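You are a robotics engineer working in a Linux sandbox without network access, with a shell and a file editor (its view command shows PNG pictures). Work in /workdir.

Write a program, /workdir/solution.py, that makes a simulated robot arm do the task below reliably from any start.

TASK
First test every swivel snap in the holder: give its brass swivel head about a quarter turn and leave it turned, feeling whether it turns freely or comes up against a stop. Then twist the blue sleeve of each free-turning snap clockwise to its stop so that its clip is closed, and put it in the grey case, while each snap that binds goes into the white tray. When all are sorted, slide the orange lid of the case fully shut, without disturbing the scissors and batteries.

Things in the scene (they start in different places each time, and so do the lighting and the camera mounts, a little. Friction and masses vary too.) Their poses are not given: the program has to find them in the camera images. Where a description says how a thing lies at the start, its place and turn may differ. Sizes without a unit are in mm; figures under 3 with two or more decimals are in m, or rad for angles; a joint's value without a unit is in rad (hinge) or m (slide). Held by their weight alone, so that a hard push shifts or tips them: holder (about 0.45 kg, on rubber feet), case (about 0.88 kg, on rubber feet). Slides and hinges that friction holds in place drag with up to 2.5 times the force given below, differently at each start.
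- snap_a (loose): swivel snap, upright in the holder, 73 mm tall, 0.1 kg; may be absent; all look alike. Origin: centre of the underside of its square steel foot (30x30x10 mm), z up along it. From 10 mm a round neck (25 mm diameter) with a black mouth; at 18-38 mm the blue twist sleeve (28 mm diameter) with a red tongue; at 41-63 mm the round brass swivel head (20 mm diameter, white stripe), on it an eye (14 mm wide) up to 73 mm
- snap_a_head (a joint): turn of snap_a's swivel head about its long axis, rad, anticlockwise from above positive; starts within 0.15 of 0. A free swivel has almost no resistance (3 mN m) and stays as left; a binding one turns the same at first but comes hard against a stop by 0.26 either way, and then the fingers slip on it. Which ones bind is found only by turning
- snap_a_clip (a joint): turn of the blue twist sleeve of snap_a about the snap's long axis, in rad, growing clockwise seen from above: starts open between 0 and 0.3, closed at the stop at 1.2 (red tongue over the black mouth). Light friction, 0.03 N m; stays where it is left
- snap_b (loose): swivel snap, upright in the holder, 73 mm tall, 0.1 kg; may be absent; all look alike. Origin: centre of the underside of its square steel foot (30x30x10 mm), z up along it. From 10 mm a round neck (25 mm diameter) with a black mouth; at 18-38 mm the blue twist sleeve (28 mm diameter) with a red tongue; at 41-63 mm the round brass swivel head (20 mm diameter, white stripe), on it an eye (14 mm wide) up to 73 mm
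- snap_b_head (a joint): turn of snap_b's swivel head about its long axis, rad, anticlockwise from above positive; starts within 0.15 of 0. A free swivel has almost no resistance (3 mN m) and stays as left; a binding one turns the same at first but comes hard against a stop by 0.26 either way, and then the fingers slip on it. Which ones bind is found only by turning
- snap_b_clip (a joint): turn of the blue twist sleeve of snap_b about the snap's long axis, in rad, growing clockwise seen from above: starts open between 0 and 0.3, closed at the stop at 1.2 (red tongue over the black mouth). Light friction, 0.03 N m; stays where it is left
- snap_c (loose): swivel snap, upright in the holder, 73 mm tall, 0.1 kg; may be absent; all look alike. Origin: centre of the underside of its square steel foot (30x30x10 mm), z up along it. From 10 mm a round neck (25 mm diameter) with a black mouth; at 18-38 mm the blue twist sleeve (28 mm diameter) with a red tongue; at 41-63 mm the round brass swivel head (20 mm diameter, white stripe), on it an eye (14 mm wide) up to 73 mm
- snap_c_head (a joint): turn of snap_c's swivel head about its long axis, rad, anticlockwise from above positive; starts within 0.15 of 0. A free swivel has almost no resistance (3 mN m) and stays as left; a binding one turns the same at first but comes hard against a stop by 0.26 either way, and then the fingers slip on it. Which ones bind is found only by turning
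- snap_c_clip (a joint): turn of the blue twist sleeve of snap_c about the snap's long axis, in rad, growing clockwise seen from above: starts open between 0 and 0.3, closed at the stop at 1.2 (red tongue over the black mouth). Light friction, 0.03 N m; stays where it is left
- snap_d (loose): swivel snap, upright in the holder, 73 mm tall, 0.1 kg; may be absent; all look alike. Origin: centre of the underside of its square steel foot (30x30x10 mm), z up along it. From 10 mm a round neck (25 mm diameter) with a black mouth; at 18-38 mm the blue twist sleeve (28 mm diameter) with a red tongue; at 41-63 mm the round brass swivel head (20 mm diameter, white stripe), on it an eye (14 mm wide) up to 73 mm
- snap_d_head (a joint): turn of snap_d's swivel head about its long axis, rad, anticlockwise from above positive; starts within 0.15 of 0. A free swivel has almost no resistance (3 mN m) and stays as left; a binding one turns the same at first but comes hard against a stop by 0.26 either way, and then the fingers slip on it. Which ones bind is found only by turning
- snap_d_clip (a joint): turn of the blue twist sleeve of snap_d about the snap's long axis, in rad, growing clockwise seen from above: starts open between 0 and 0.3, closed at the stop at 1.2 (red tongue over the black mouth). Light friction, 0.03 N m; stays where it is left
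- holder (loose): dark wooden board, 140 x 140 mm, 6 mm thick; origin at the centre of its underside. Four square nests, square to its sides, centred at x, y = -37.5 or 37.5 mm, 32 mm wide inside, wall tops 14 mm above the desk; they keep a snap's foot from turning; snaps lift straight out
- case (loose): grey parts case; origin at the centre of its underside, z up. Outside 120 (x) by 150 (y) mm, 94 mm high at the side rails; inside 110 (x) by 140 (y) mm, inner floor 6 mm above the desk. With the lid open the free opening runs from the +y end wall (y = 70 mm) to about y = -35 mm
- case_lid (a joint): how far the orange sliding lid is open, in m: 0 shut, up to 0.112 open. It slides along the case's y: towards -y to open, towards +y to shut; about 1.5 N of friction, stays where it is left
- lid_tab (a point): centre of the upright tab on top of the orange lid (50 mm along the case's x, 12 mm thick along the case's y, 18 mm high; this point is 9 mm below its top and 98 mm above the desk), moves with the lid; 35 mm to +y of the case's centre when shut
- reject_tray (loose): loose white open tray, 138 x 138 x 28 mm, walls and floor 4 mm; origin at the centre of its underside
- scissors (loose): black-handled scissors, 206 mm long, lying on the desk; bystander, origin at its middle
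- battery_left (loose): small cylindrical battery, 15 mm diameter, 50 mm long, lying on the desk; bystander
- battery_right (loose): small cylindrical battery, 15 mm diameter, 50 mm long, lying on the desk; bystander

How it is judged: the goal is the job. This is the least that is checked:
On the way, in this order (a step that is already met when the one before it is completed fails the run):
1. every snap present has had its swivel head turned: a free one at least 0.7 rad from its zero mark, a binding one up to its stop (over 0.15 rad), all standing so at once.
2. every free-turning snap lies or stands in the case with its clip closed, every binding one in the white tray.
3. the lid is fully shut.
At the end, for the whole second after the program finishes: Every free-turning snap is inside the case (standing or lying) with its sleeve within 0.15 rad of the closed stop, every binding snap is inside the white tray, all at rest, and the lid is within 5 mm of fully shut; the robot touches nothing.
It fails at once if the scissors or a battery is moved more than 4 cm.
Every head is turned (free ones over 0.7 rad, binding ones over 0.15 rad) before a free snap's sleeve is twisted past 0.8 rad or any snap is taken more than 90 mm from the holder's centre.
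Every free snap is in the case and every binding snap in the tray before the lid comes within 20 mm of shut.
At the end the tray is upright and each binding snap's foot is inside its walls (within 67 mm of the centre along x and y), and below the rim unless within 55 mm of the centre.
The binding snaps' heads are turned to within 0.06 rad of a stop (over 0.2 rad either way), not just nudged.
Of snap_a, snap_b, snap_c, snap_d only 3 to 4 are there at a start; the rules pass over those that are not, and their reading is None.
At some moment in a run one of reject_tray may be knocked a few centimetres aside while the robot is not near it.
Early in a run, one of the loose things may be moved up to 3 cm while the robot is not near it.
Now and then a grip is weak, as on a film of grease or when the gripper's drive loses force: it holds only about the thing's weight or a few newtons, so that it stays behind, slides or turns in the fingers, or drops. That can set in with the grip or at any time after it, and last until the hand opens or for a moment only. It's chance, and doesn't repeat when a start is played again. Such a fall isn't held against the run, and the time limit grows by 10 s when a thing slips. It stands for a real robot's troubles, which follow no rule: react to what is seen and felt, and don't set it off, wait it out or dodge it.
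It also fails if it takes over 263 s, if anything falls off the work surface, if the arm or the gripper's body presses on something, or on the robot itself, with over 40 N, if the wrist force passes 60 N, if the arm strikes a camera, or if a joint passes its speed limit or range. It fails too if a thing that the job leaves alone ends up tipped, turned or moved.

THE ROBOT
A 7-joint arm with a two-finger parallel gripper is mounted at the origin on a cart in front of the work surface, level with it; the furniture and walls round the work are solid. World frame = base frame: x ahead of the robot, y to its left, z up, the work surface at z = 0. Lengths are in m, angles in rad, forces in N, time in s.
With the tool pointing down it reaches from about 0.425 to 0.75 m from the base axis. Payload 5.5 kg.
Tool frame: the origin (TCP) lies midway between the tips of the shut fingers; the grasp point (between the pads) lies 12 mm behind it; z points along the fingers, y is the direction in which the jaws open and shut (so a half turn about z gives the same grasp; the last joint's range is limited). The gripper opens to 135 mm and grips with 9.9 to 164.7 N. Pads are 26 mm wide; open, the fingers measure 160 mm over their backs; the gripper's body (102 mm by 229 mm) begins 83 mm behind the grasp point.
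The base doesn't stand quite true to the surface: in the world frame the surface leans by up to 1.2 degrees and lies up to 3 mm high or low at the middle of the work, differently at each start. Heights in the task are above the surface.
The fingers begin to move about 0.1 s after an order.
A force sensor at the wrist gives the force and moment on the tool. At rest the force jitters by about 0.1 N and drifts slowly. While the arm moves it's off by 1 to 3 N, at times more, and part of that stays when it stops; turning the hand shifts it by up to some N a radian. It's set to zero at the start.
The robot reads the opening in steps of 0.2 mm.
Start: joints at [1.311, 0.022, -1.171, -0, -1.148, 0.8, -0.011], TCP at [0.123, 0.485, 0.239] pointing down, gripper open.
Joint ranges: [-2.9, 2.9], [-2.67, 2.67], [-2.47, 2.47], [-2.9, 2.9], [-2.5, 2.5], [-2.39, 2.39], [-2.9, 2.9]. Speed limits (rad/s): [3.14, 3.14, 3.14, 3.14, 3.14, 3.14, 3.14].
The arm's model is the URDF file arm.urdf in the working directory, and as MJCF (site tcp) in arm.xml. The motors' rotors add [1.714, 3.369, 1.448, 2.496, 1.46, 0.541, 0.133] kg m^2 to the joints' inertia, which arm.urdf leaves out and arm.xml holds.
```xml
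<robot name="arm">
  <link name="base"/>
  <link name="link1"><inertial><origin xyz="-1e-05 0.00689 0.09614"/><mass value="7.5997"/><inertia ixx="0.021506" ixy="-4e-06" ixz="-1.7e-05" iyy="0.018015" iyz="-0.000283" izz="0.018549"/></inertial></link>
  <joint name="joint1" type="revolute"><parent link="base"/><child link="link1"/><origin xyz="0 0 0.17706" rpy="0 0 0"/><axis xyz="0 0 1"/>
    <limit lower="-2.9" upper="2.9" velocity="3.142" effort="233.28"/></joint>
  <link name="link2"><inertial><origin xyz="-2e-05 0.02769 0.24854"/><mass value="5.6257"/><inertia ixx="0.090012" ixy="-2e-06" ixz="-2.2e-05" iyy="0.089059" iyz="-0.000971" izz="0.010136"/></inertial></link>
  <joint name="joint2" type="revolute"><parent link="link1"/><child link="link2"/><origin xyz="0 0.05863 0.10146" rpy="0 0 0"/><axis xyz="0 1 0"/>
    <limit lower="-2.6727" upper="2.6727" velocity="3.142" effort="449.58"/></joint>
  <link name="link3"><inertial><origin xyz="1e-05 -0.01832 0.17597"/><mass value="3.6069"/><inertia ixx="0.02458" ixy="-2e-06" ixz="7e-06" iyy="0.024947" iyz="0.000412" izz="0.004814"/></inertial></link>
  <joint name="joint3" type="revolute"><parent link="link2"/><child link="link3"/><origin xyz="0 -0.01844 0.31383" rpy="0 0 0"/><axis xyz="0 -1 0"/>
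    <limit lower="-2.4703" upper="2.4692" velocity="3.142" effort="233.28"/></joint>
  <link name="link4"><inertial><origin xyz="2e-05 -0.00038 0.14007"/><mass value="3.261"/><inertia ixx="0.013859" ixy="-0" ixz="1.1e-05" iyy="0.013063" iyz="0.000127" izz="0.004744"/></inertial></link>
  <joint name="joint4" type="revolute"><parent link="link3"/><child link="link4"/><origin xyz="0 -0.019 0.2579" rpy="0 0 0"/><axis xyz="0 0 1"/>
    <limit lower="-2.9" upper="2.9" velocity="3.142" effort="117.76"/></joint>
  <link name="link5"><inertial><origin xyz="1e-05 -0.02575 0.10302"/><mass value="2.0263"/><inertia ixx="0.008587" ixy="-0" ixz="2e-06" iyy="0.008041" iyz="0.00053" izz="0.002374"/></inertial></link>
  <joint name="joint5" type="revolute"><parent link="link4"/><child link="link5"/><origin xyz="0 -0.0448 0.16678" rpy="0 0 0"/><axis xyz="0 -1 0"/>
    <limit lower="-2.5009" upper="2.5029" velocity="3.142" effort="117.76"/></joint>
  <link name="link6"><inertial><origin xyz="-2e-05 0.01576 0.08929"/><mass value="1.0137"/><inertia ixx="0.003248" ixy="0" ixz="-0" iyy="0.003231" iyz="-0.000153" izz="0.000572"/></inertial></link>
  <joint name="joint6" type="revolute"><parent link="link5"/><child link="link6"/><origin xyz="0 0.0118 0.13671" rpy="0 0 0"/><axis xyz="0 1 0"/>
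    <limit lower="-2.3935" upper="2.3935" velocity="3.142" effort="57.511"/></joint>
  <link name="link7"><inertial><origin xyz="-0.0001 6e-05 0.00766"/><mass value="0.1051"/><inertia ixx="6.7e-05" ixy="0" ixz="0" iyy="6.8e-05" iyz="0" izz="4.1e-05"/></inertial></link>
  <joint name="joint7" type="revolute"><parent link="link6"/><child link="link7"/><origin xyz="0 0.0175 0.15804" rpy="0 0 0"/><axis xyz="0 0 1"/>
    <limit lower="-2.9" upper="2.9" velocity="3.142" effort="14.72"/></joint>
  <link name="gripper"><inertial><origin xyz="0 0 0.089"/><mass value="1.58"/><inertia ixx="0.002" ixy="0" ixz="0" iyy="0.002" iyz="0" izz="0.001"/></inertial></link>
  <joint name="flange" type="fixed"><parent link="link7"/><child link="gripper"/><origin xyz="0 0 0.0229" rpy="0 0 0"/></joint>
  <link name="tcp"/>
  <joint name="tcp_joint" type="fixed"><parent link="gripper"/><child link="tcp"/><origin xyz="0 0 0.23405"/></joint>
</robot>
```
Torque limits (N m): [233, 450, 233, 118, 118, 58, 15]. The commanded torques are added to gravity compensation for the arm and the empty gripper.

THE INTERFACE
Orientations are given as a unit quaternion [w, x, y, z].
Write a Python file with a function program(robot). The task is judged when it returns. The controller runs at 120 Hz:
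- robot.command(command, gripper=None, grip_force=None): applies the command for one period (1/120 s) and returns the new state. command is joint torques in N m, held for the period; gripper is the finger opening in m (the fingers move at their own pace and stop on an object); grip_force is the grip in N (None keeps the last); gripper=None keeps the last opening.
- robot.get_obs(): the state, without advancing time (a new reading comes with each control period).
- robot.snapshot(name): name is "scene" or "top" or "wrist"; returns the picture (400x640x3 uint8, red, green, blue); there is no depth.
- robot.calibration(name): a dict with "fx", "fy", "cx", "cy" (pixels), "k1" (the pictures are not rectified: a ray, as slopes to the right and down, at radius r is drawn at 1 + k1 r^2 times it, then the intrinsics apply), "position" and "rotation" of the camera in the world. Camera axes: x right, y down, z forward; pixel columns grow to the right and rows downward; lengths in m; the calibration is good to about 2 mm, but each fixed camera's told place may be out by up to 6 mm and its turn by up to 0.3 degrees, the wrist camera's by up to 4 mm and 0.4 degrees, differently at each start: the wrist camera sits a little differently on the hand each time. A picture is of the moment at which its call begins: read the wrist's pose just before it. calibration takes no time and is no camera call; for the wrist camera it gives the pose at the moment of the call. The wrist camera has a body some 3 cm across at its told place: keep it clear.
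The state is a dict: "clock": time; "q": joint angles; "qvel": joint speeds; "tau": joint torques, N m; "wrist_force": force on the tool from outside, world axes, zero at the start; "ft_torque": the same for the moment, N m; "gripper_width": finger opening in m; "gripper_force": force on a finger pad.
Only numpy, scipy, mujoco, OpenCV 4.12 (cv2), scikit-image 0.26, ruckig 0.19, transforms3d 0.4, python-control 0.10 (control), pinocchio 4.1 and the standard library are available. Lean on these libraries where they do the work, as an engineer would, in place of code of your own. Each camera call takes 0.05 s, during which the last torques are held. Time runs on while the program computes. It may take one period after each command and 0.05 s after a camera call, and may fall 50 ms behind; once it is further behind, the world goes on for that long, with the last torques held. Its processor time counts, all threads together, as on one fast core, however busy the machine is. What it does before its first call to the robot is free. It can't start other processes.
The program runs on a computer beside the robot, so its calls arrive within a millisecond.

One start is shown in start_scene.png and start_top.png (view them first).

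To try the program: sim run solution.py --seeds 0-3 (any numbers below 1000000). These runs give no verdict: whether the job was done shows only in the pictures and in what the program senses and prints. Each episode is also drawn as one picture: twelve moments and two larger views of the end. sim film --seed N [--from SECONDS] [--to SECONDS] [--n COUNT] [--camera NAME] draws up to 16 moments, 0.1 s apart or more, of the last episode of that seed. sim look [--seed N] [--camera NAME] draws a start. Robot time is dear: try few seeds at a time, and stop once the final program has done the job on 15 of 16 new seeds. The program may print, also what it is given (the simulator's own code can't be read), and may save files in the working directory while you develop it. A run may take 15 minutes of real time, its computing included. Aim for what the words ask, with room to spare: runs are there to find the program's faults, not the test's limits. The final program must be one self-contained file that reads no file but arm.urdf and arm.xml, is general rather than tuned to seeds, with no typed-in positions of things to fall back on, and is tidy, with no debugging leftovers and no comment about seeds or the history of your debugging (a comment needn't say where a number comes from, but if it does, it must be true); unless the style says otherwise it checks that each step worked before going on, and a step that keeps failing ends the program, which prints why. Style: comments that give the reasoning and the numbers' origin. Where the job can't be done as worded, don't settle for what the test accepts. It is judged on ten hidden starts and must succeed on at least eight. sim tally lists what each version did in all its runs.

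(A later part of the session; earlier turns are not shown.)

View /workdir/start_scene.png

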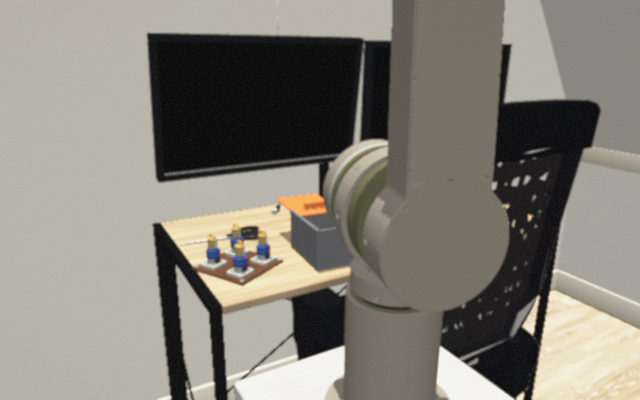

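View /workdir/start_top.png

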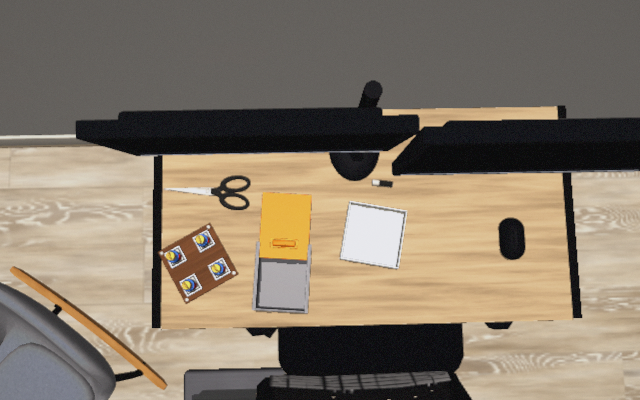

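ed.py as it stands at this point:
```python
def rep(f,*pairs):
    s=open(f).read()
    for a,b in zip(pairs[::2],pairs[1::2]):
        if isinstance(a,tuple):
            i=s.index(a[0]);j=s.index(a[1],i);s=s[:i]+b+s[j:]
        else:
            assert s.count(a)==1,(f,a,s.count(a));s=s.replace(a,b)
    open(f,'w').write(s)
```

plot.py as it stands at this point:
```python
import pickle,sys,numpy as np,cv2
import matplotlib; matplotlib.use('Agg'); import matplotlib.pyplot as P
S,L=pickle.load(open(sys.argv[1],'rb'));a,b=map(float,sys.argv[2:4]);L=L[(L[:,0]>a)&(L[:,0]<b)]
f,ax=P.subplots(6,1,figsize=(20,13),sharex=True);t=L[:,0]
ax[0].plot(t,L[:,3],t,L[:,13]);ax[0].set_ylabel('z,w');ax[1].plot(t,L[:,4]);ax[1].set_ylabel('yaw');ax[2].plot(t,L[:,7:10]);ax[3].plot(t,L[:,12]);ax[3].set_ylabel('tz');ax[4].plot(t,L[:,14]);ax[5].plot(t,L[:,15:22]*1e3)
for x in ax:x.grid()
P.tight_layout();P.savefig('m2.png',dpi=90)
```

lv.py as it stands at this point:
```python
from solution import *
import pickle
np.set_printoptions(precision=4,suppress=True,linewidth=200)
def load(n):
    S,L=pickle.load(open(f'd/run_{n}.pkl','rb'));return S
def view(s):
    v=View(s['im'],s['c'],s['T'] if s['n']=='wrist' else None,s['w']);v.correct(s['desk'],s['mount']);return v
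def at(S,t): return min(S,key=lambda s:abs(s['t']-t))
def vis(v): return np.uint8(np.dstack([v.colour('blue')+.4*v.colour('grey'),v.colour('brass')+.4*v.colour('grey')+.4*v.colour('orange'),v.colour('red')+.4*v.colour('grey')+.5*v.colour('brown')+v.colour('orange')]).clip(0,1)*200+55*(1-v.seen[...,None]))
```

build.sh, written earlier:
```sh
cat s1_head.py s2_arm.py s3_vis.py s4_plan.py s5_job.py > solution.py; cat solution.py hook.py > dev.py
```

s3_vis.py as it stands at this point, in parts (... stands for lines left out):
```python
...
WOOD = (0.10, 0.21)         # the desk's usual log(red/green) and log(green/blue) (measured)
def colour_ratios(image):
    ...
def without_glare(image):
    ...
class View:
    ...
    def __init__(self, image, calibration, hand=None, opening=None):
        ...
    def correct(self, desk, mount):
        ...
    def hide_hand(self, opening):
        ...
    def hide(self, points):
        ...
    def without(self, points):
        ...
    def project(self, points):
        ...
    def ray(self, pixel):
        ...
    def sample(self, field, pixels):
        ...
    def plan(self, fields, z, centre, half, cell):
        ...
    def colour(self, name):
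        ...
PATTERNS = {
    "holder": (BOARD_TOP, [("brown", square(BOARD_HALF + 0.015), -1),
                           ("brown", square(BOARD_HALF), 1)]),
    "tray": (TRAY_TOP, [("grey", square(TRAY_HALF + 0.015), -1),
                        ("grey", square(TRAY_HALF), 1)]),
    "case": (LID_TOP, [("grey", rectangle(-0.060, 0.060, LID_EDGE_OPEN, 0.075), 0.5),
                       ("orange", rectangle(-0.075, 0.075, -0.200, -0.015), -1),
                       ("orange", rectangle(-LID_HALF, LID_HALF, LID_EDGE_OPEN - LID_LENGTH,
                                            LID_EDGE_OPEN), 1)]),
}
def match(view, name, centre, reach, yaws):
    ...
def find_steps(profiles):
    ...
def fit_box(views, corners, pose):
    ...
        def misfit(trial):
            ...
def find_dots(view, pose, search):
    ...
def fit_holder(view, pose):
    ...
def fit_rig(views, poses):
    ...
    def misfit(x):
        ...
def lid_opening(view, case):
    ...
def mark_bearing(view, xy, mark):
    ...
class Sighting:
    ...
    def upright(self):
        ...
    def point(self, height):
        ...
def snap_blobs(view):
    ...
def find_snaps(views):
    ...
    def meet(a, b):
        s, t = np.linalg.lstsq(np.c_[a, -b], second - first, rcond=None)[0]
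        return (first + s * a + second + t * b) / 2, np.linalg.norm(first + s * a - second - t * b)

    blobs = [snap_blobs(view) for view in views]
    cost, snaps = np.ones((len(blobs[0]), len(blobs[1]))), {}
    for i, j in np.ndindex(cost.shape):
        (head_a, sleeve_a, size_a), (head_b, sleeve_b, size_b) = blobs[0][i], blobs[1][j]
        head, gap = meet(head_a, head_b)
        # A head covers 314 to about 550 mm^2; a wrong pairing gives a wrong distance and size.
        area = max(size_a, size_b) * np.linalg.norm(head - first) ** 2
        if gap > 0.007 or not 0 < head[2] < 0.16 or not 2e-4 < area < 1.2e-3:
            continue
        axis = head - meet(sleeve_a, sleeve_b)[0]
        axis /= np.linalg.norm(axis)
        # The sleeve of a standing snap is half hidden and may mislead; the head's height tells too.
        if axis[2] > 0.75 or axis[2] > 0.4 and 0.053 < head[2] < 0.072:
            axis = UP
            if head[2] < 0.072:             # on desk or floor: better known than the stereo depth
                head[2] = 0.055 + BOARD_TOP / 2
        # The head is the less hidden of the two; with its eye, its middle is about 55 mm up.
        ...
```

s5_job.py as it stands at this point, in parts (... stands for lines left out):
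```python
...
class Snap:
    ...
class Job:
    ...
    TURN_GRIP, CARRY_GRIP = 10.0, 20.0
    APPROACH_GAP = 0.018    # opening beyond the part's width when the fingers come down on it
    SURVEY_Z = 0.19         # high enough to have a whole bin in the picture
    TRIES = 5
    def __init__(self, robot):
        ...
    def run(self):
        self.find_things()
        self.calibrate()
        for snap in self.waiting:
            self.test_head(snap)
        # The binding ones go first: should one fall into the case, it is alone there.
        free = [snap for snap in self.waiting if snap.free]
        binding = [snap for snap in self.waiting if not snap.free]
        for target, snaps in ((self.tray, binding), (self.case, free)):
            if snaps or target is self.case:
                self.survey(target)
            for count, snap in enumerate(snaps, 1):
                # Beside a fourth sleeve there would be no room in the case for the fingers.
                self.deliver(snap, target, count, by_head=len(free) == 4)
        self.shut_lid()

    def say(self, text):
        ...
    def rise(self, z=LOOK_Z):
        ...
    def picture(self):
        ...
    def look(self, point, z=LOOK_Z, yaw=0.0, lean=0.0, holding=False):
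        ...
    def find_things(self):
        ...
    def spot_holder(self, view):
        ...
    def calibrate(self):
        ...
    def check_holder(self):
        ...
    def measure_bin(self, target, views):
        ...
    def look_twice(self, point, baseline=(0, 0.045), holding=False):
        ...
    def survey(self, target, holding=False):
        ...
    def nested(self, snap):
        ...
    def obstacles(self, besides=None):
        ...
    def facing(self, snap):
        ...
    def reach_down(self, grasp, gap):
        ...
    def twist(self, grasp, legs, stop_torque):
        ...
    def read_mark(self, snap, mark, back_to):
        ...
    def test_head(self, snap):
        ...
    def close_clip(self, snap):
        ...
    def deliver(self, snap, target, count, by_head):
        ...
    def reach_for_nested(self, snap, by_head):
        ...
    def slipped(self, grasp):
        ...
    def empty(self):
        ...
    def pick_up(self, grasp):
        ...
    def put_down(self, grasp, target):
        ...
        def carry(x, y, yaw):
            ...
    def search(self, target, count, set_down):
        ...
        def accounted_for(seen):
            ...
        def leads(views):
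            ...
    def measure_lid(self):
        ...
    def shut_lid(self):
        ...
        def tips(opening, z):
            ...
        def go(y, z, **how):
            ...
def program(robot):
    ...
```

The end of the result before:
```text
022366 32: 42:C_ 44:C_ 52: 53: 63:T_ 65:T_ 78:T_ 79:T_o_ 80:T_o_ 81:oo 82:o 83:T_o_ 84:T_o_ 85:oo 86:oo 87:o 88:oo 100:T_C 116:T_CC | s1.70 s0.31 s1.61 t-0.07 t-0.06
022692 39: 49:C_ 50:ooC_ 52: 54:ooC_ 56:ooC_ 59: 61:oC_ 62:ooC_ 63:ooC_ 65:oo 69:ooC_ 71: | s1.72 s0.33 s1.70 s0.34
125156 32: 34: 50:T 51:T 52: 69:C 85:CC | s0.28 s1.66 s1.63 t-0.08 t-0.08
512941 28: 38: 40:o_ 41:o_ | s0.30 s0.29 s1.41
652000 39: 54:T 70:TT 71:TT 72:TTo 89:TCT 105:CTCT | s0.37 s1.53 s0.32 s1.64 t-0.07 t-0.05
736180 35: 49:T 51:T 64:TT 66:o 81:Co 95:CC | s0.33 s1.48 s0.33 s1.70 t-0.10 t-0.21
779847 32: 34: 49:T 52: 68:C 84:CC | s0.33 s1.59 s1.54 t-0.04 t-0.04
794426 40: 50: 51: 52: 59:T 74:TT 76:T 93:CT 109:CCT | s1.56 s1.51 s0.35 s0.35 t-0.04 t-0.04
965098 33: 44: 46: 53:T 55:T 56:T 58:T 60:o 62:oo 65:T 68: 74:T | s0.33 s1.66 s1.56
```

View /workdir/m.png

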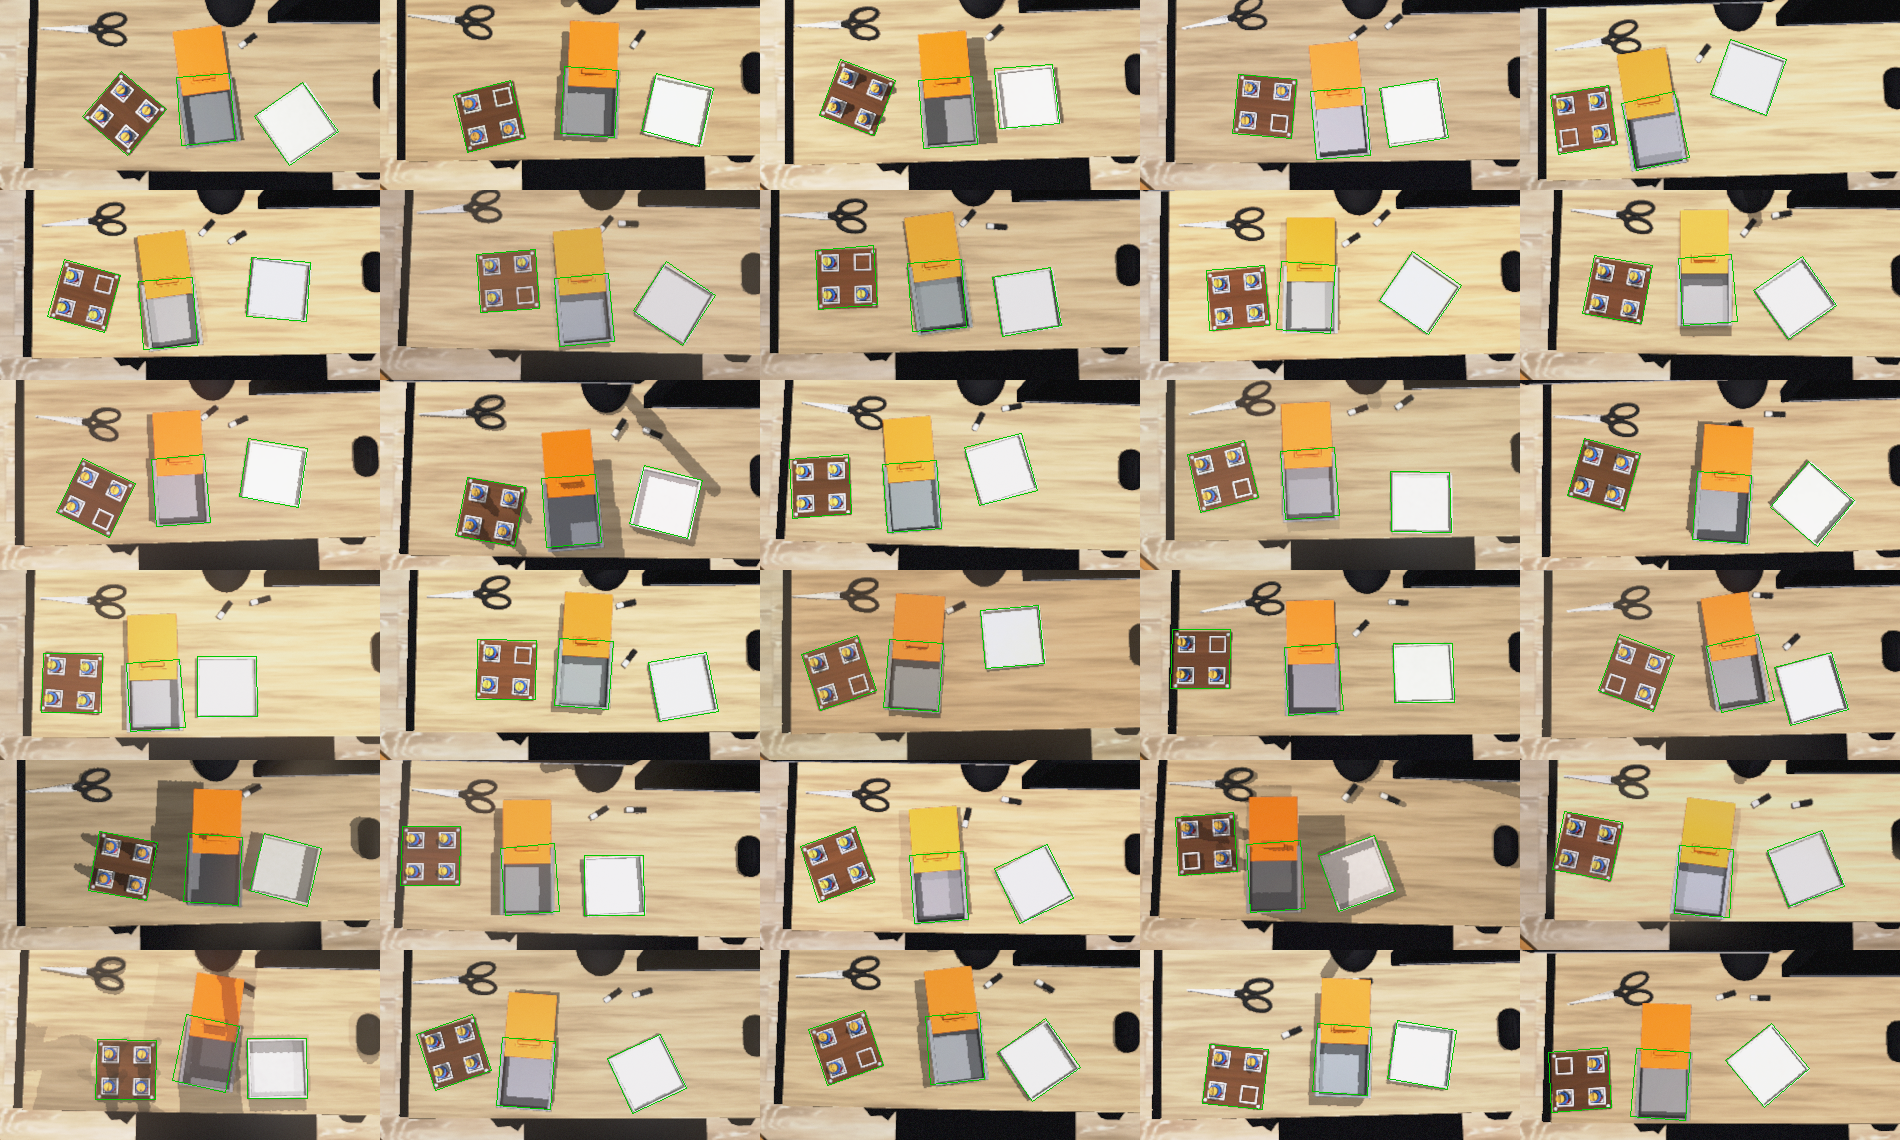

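```bash
cd /workdir; python3 - <<'E'
from ed import rep
rep('s3_vis.py',
"        # The head is the less hidden",'''        elif abs(axis[2]) < 0.35 and head[2] < 0.026:   # lying flat there, its axis 15 mm up
            axis = np.r_[heading(np.arctan2(axis[1], axis[0])), 0]
            head[2] = np.clip(head[2], FOOT_HALF, FOOT_HALF + CASE_FLOOR)
        # The head is the less hidden''')
rep('s5_job.py',
('        # The binding ones go first','        self.shut_lid()'),'''        # The first look may be out of date by now, and the lid's edge bounds the case's mouth.
        self.survey(self.case)
        edge = CASE_INSIDE[1] - self.measure_lid()
        self.case.mouth = (-RAIL_INSIDE, RAIL_INSIDE, edge, CASE_INSIDE[1])
        self.survey(self.tray)
        # The binding ones go first: should one fall into the case, it is alone there.
        free = [snap for snap in self.waiting if snap.free]
        binding = [snap for snap in self.waiting if not snap.free]
        for target, snaps in ((self.tray, binding), (self.case, free)):
            for count, snap in enumerate(snaps, 1):
                # Beside a fourth sleeve there would be no room in the case for the fingers.
                self.deliver(snap, target, count, by_head=len(free) == 4)
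''')
E
sh build.sh; python3 plot.py d/run_652000.pkl 75 100; python3 - <<'E'
import glob,pickle,numpy as np
for f in sorted(glob.glob('d/run*')):
    L=pickle.load(open(f,'rb'))[1];g=L[:,14];on=np.flatnonzero(np.diff((g>.05).astype(int)))
    print(f,[('%.0f'%L[a,0],round(float(g[a+8:b-8].min()),1)) for a,b in zip(on[::2],on[1::2]) if b-a>30])
E
(cat dev.py drop.py; echo 'PLAN={1:.45,4:.4}') > dv1.py; time sim run dv1.py --seeds 1,4,25,8
```

View /workdir/m2.png

```text
d/run_022366.pkl [('11', 10.0), ('20', 10.0), ('26', 10.0), ('39', 20.0), ('48', 20.0), ('71', 10.0), ('74', 20.0), ('93', 19.9), ('106', 10.0), ('110', 20.0), ('121', 1.5)]
d/run_022692.pkl [('11', 10.0), ('20', 10.0), ('26', 10.0), ('35', 10.0), ('45', 20.0)]
d/run_125156.pkl [('11', 10.0), ('17', 10.0), ('26', 10.0), ('40', 20.0), ('57', 10.0), ('61', 20.0), ('75', 10.0), ('78', 20.0), ('89', 1.1)]
d/run_512941.pkl [('11', 10.0), ('17', 10.0), ('22', 10.0), ('35', 20.0)]
d/run_652000.pkl [('11', 10.0), ('18', 10.0), ('26', 10.0), ('33', 10.0), ('45', 20.0), ('61', 20.0), ('77', 10.0), ('81', 20.0), ('94', 10.0), ('98', 20.0), ('109', 1.5)]
d/run_736180.pkl [('11', 12.0), ('17', 12.0), ('24', 12.0), ('31', 12.0), ('41', 25.0), ('56', 25.0), ('71', 12.0), ('74', 25.0), ('86', 12.0), ('89', 25.0), ('99', 1.4)]
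d/run_779847.pkl [('11', 10.0), ('17', 10.0), ('26', 10.0), ('41', 20.0), ('57', 10.0), ('61', 20.0), ('74', 10.0), ('77', 20.0), ('89', 1.7)]
d/run_794426.pkl [('11', 10.0), ('20', 10.0), ('29', 10.0), ('36', 10.0), ('46', 20.0), ('66', 20.0), ('82', 10.0), ('85', 20.0), ('98', 10.0), ('102', 20.0), ('114', 1.1)]
d/run_965098.pkl [('11', 10.0), ('18', 10.0), ('27', 10.0), ('39', 20.0)]
seed 1: ran (110.07 s, 0.81 s of it while the program computed)
  peaks (forces smoothed over 0.04 s; joint_speed as a share of its limit): {'wrist_N': 7.26, 'joint_speed': 0.57}
  printed:
       7.4 s  snaps in nests [0, 1, 2]
      13.4 s  snap 0: a stop felt, stripe at 0.33 rad
      21.6 s  snap 1: no stop felt, stripe at 1.66 rad
      30.5 s  snap 2: no stop felt, stripe at 1.56 rad
       FORCED DROP 44.3667 [ 0.4956 -0.2729  0.148 ]
      44.9 s  the snap is sliding in the fingers
      52.5 s  snap 0 is astray
       stray Sighting(sleeve=array([ 0.4984, -0.3126,  0.031 ]), axis=array([0., 0., 1.])) [ 0.4984 -0.3126  0.048 ] 0.0 0.02
      64.7 s  snap 0 is in the tray
      73.9 s  snap 1: a stop felt, tongue at -0.08 rad
      82.9 s  snap 1 is in the case
      90.8 s  snap 2: a stop felt, tongue at -0.08 rad
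       FORCED DROP 92.9167 [ 0.4389 -0.2181  0.148 ]
      93.5 s  the snap is sliding in the fingers
     100.0 s  snap 2 is in the case
     100.8 s  the lid is 104.6 mm open
     108.7 s  the lid is 0.7 mm open
     108.7 s  done
    holder [ 0.4643 -0.0988  0.2027] case [ 0.4892 -0.3298  1.5088] tray [ 0.4392 -0.5746 -0.2385] desk [-0.003   0.0147  0.01  ] mount [ 0.001   0.0026 -0.      0.0013  0.0011 -0.0012] fr [1.06 1.05 1.08 1.04 1.16 1.03 1.06]
    d/run_965098.pkl
seed 4: ran (90.12 s, 0.9 s of it while the program computed)
  peaks (forces smoothed over 0.04 s; joint_speed as a share of its limit): {'wrist_N': 8.36, 'joint_speed': 0.58}
  printed:
       7.3 s  snaps in nests [0, 2, 3]
      12.6 s  snap 0: a stop felt, stripe at 0.30 rad
      18.5 s  snap 2: a stop felt, stripe at 0.28 rad
      26.7 s  snap 3: no stop felt, stripe at 1.41 rad
       FORCED DROP 40.3417 [ 0.5617 -0.1405  0.148 ]
      40.9 s  the snap is sliding in the fingers
      48.4 s  snap 0 is in the tray
      63.4 s  snap 2 is in the tray
      71.6 s  snap 3: a stop felt, tongue at -0.08 rad
      79.9 s  snap 3 is in the case
      80.7 s  the lid is 106.2 mm open
      88.7 s  the lid is 0.8 mm open
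      88.7 s  done
    holder [0.5013 0.013  0.1141] case [ 0.4557 -0.1397  1.7144] tray [ 0.5861 -0.3759 -0.3622] desk [-0.0057  0.0101  0.0097] mount [-0.0012  0.0004 -0.0037  0.0017 -0.0004 -0.0005] fr [1.05 1.01 1.07 1.04 1.2  1.04 1.06]
    d/run_512941.pkl
seed 25: ran (91.0 s, 0.95 s of it while the program computed)
  peaks (forces smoothed over 0.04 s; joint_speed as a share of its limit): {'wrist_N': 3.3, 'joint_speed': 0.59}
  printed:
       7.7 s  snaps in nests [0, 1, 2, 3]
      15.5 s  snap 0: no stop felt, stripe at 1.73 rad
      22.1 s  snap 1: a stop felt, stripe at 0.33 rad
      30.4 s  snap 2: no stop felt, stripe at 1.70 rad
      37.1 s  snap 3: a stop felt, stripe at 0.34 rad
       FORCED DROP 49.825 [ 0.4507 -0.2747  0.148 ]
      50.4 s  the snap is sliding in the fingers
      56.0 s  snap 1 is astray
       stray Sighting(sleeve=array([ 0.4961, -0.3557,  0.023 ]), axis=array([ 0.538 , -0.6789,  0.4996])) [ 0.4961 -0.3557  0.015 ] -0.900655884052101 0.028
      89.6 s  giving up: a dropped snap is nowhere to be seen
    holder [ 0.4579 -0.1422  0.0019] case [ 0.4955 -0.3339  1.4439] tray [ 0.4538 -0.4803  0.0423] desk [-0.0065  0.0133  0.0091] mount [ 0.001   0.0021 -0.0004 -0.0008  0.0033  0.0014] fr [1.06 1.12 1.06 1.03 1.07 1.05 1.05]
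    d/run_022692.pkl
seed 8: ran (109.03 s, 1.02 s of it while the program computed)
  peaks (forces smoothed over 0.04 s; joint_speed as a share of its limit): {'wrist_N': 28.44, 'joint_speed': 0.61}
  printed:
       7.8 s  snaps in nests [0, 1, 2, 3]
      15.3 s  snap 0: no stop felt, stripe at 1.55 rad
      22.3 s  snap 1: a stop felt, stripe at 0.32 rad
      28.6 s  snap 2: a stop felt, stripe at 0.33 rad
      36.9 s  snap 3: no stop felt, stripe at 1.57 rad
       FORCED DROP 51.9583 [ 0.5095 -0.2241  0.148 ]
      52.5 s  the snap is sliding in the fingers
      56.8 s  snap 1 is astray
       stray Sighting(sleeve=array([ 0.5404, -0.2242,  0.0236]), axis=array([-0.012 ,  0.892 ,  0.4519])) [ 0.5403 -0.2166  0.0194] 0.013494055754694756 0.073
      58.7 s  the fingers met something on the way down
      63.6 s  snap 1 is astray
       stray Sighting(sleeve=array([ 0.5406, -0.2237,  0.0241]), axis=array([-0.03  ,  0.8811,  0.472 ])) [ 0.5403 -0.2162  0.0201] 0.03402018326824319 0.073
      65.4 s  the fingers met something on the way down
      70.4 s  snap 1 is astray
       stray Sighting(sleeve=array([ 0.5408, -0.2235,  0.0238]), axis=array([-0.0352,  0.8656,  0.4995])) [ 0.5408 -0.2235  0.0158] -1.5301673594346936 0.028
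      72.6 s  the fingers met something on the way down
      77.8 s  snap 1 is astray
       stray Sighting(sleeve=array([ 0.5411, -0.2233,  0.0238]), axis=array([-0.0513,  0.8563,  0.5139])) [ 0.5397 -0.201   0.0292] -1.5109695562794867 0.02
      80.3 s  the fingers met something on the way down
      85.6 s  snap 1 is astray
       stray Sighting(sleeve=array([ 0.5414, -0.2241,  0.0251]), axis=array([-0.0613,  0.88  ,  0.4711])) [ 0.5408 -0.2166  0.0211] 0.06949706062907524 0.073
      87.5 s  the fingers met something on the way down
      92.4 s  snap 1 is astray
       stray Sighting(sleeve=array([ 0.5416, -0.2245,  0.0242]), axis=array([-0.0545,  0.8823,  0.4675])) [ 0.5416 -0.2245  0.0162] -1.5090741708241806 0.028
      94.6 s  the fingers met something on the way down
      99.8 s  snap 1 is astray
       stray Sighting(sleeve=array([ 0.5418, -0.2246,  0.0241]), axis=array([-0.057 ,  0.8817,  0.4684])) [ 0.5404 -0.2017  0.0282] -1.5062065714495905 0.02
     102.3 s  the fingers met something on the way down
     107.6 s  snap 1 is astray
     107.6 s  giving up: could not get snap 1 into the tray
    holder [ 0.5065 -0.0651  0.0801] case [ 0.4978 -0.2341  1.5352] tray [ 0.5276 -0.4586 -0.6464] desk [-0.0011  0.0048  0.0041] mount [-0.0001  0.0022 -0.      0.0027 -0.0048 -0.0023] fr [1.06 1.08 1.05 1.02 1.06 1.05 1.05]
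    d/run_192566.pkl
seed 1 drawn, picture: /workdir/pics/film_17_1.png
seed 4 drawn, picture: /workdir/pics/film_17_4.png
seed 8 drawn, picture: /workdir/pics/film_17_8.png
seed 25 drawn, picture: /workdir/pics/film_17_25.png
4 run

real	9m34.476s
user	0m0.040s
sys	0m0.012s
```

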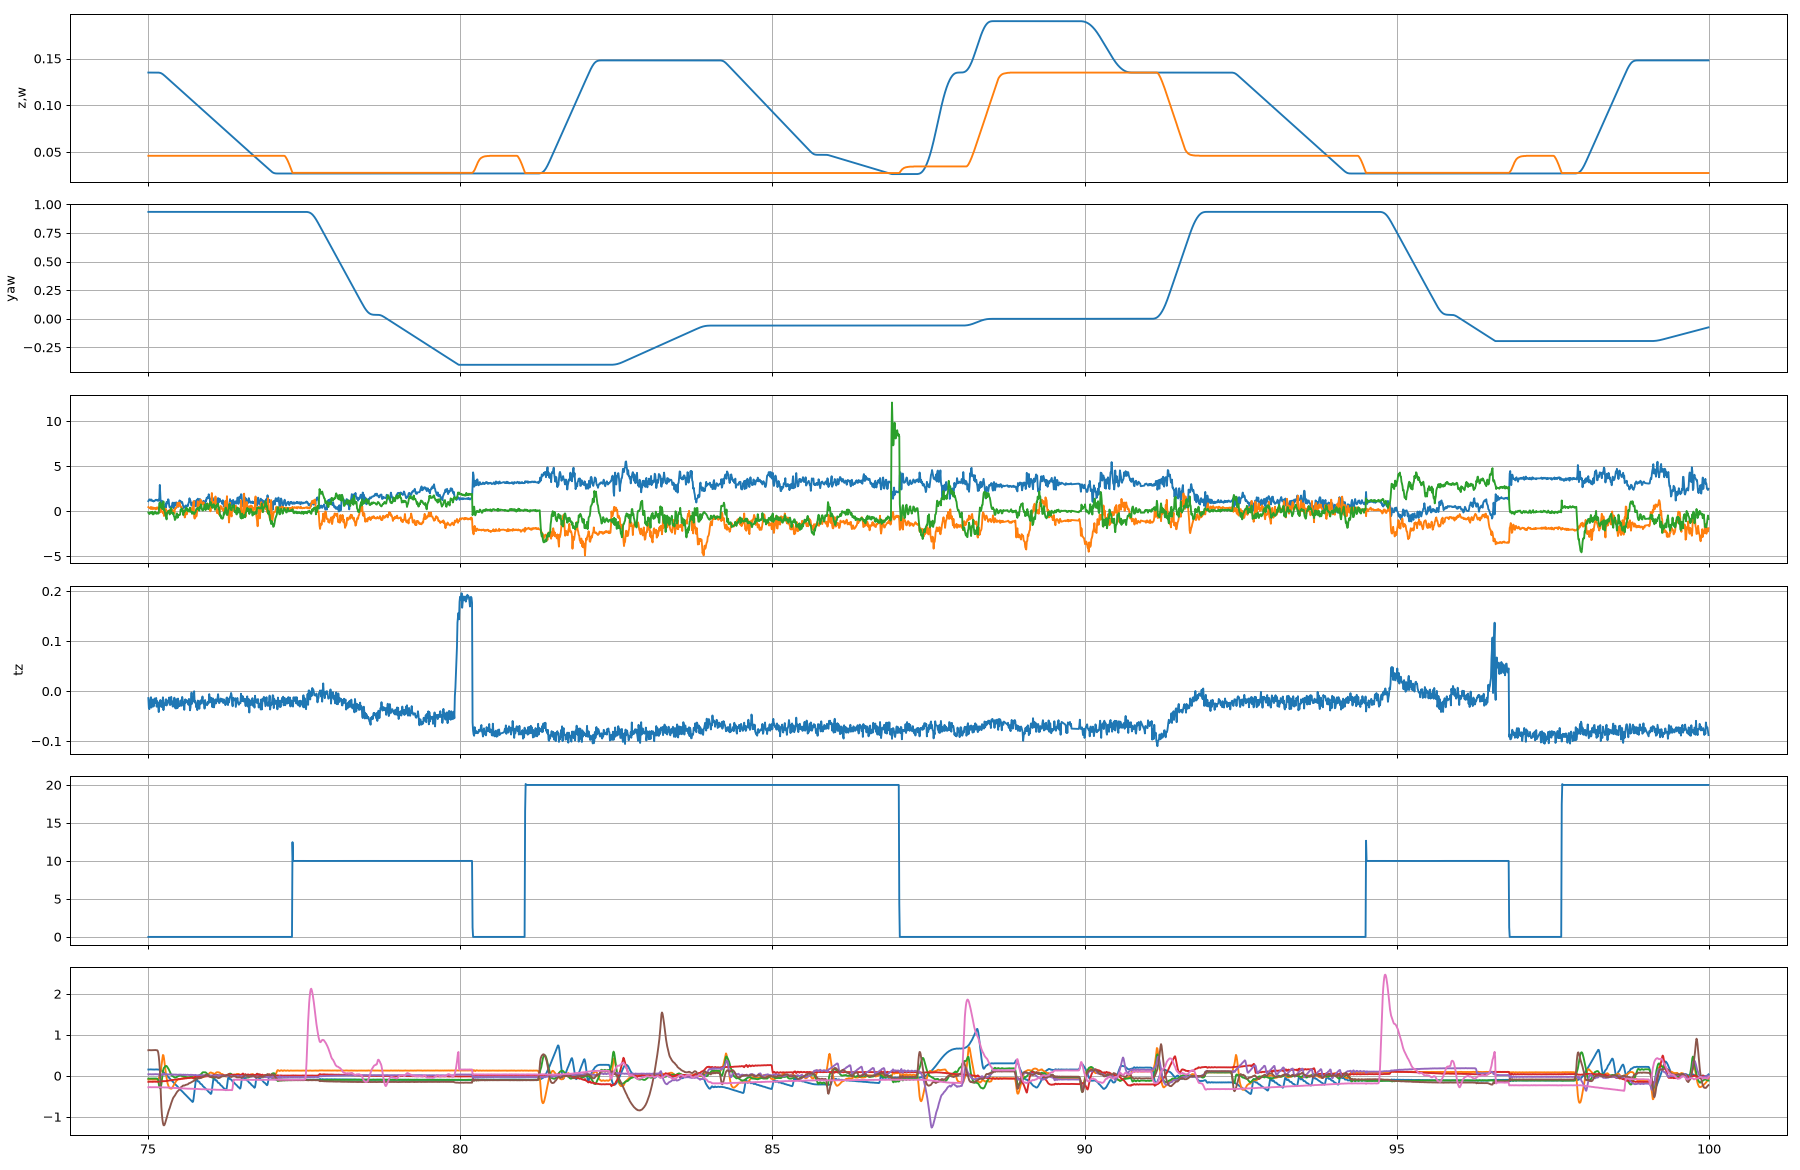

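```bash
cd /workdir; python3 - <<'E'
from lv import *
I=[];J=[]
for n,ts in (('022692',(52,52.9,55,55.9,63,64,66,70)),('192566',(53.9,54.8,55.8,56.7))):
    S=load(n);print([round(s['t'],1) for s in S if 49<s['t']<72])
    for t in ts:
        s=at(S,t);v=view(s);u=v.project(np.r_[s['case'][:2]-(.01,0),.04]).astype(int)
        c=lambda im:cv2.resize(cv2.getRectSubPix(im,(240,240),tuple(map(float,u))),(320,320))
        I.append(cv2.putText(c(cv2.convertScaleAbs(s['im'][...,::-1],alpha=1.6)),'%.1f'%s['t'],(5,20),0,.6,(0,0,255),2));J.append(c(vis(v)))
cv2.imwrite('m.png',np.vstack([np.hstack(X[i:i+6]) for i in (0,6) for X in (I,J)]))
E
python3 plot.py d/run_022692.pkl 55 66
```

View /workdir/m.png

View /workdir/m2.png

```text
[51.3, 52.2, 53.2, 54.2, 54.9, 55.9, 62.1, 68.5, 69.5, 70.3, 71.2, 72.0]
[53.4, 54.3, 55.7, 56.6, 60.2, 61.1, 62.5, 63.4, 67.0, 67.9, 69.3, 70.2]
```

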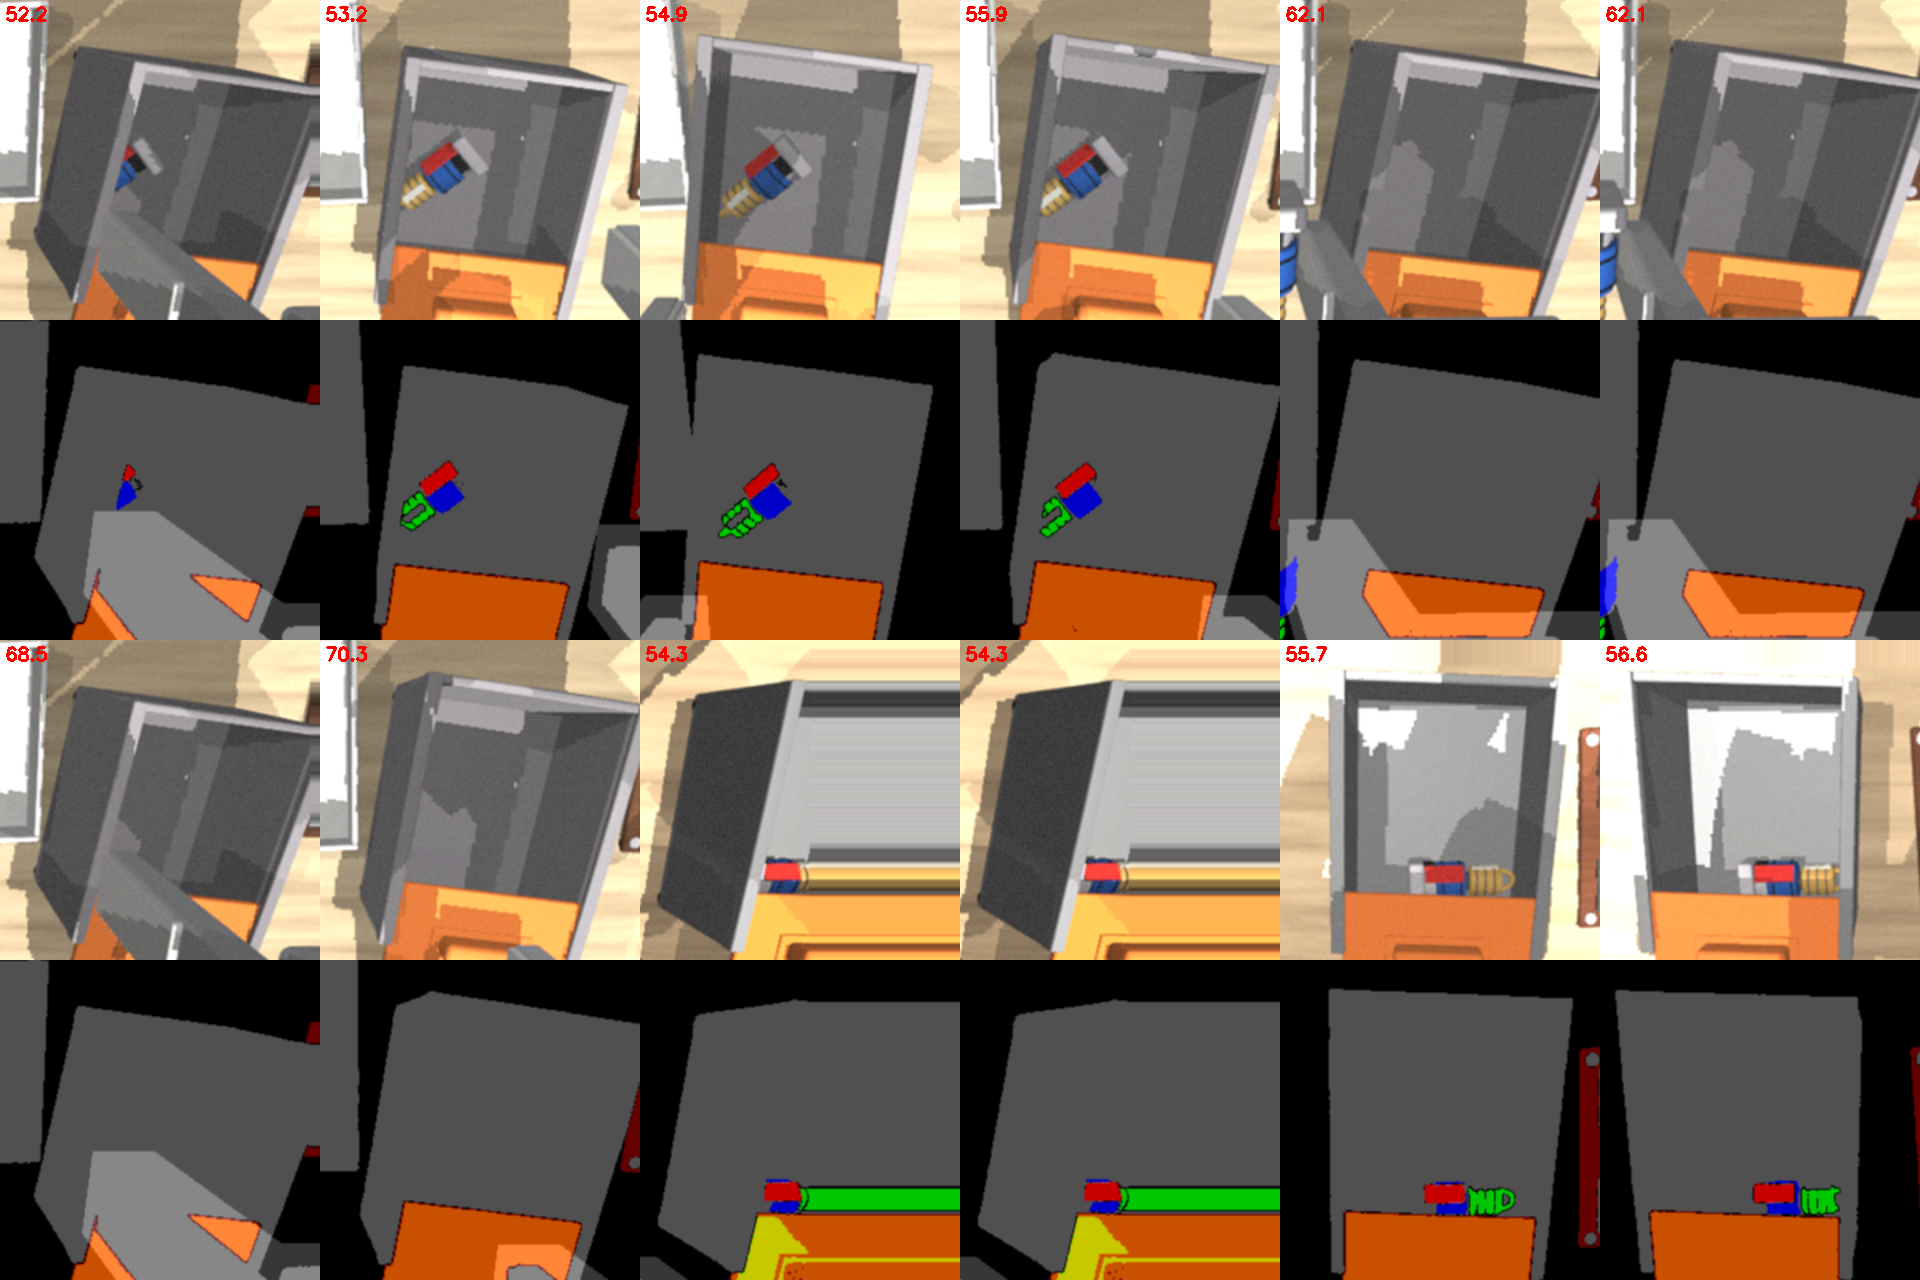

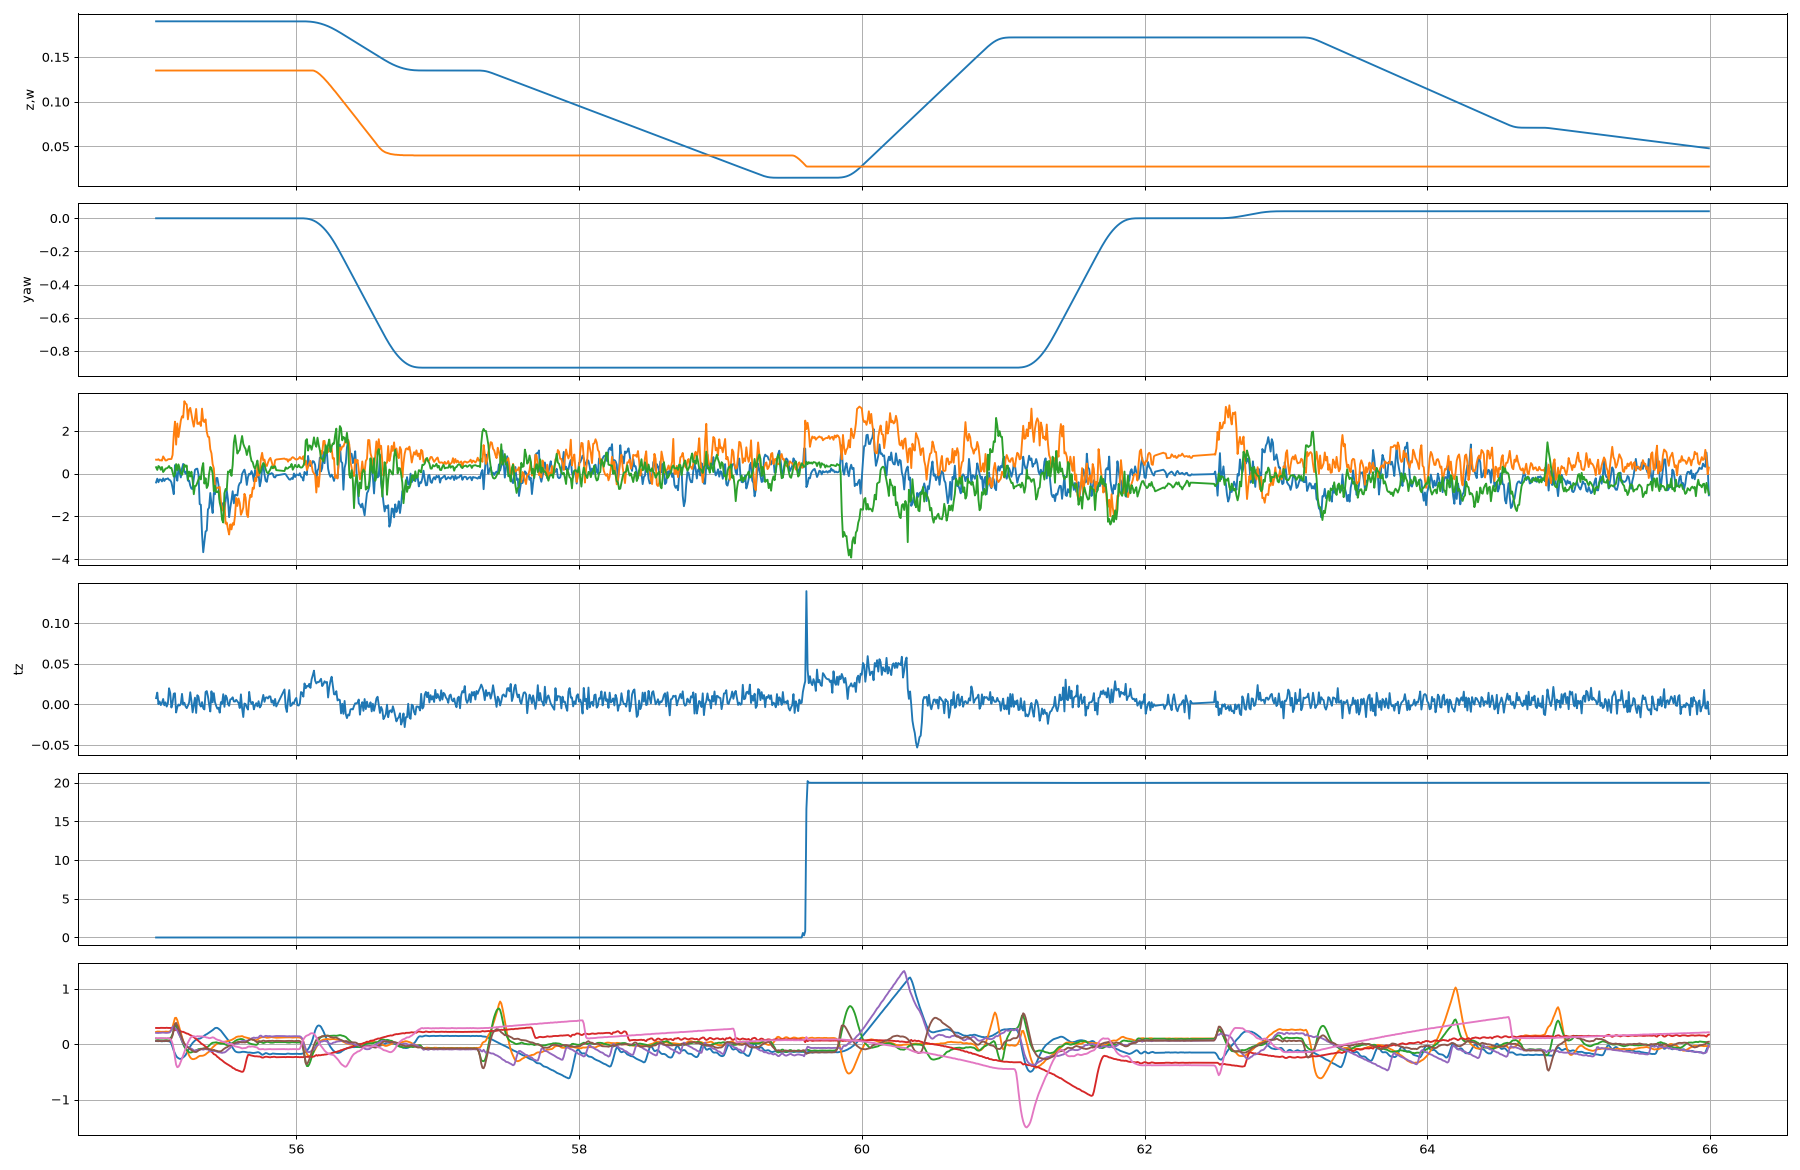

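```bash
cd /workdir; python3 - <<'E'
from lv import *
S=load('022692');I=[];J=[]
for t in (68.5,69.5,70.3,71.2,72,72.9):
    s=at(S,t);v=view(s);u=v.project(np.r_[s['tray'][:2],.02])
    c=lambda im:cv2.resize(cv2.getRectSubPix(im,(200,200),tuple(map(float,u))),(320,320))
    I.append(c(s['im'][...,::-1].copy()));J.append(c(vis(v)));print(t,[(b[2]*.35**2) for b in snap_blobs(v)])
print(find_snaps([view(at(S,68.5)),view(at(S,69.5))]))
cv2.imwrite('m.png',np.vstack([np.hstack(I),np.hstack(J)]))
E
```

View /workdir/m.png

```text
68.5 [np.float64(0.000367251041539222)]
69.5 [np.float64(0.00045925079328937334)]
70.3 [np.float64(0.00045251910413692323)]
71.2 [np.float64(0.0004659824824418234)]
72 [np.float64(0.0004988929627426906)]
72.9 [np.float64(0.00039417779814902236)]
[]
```

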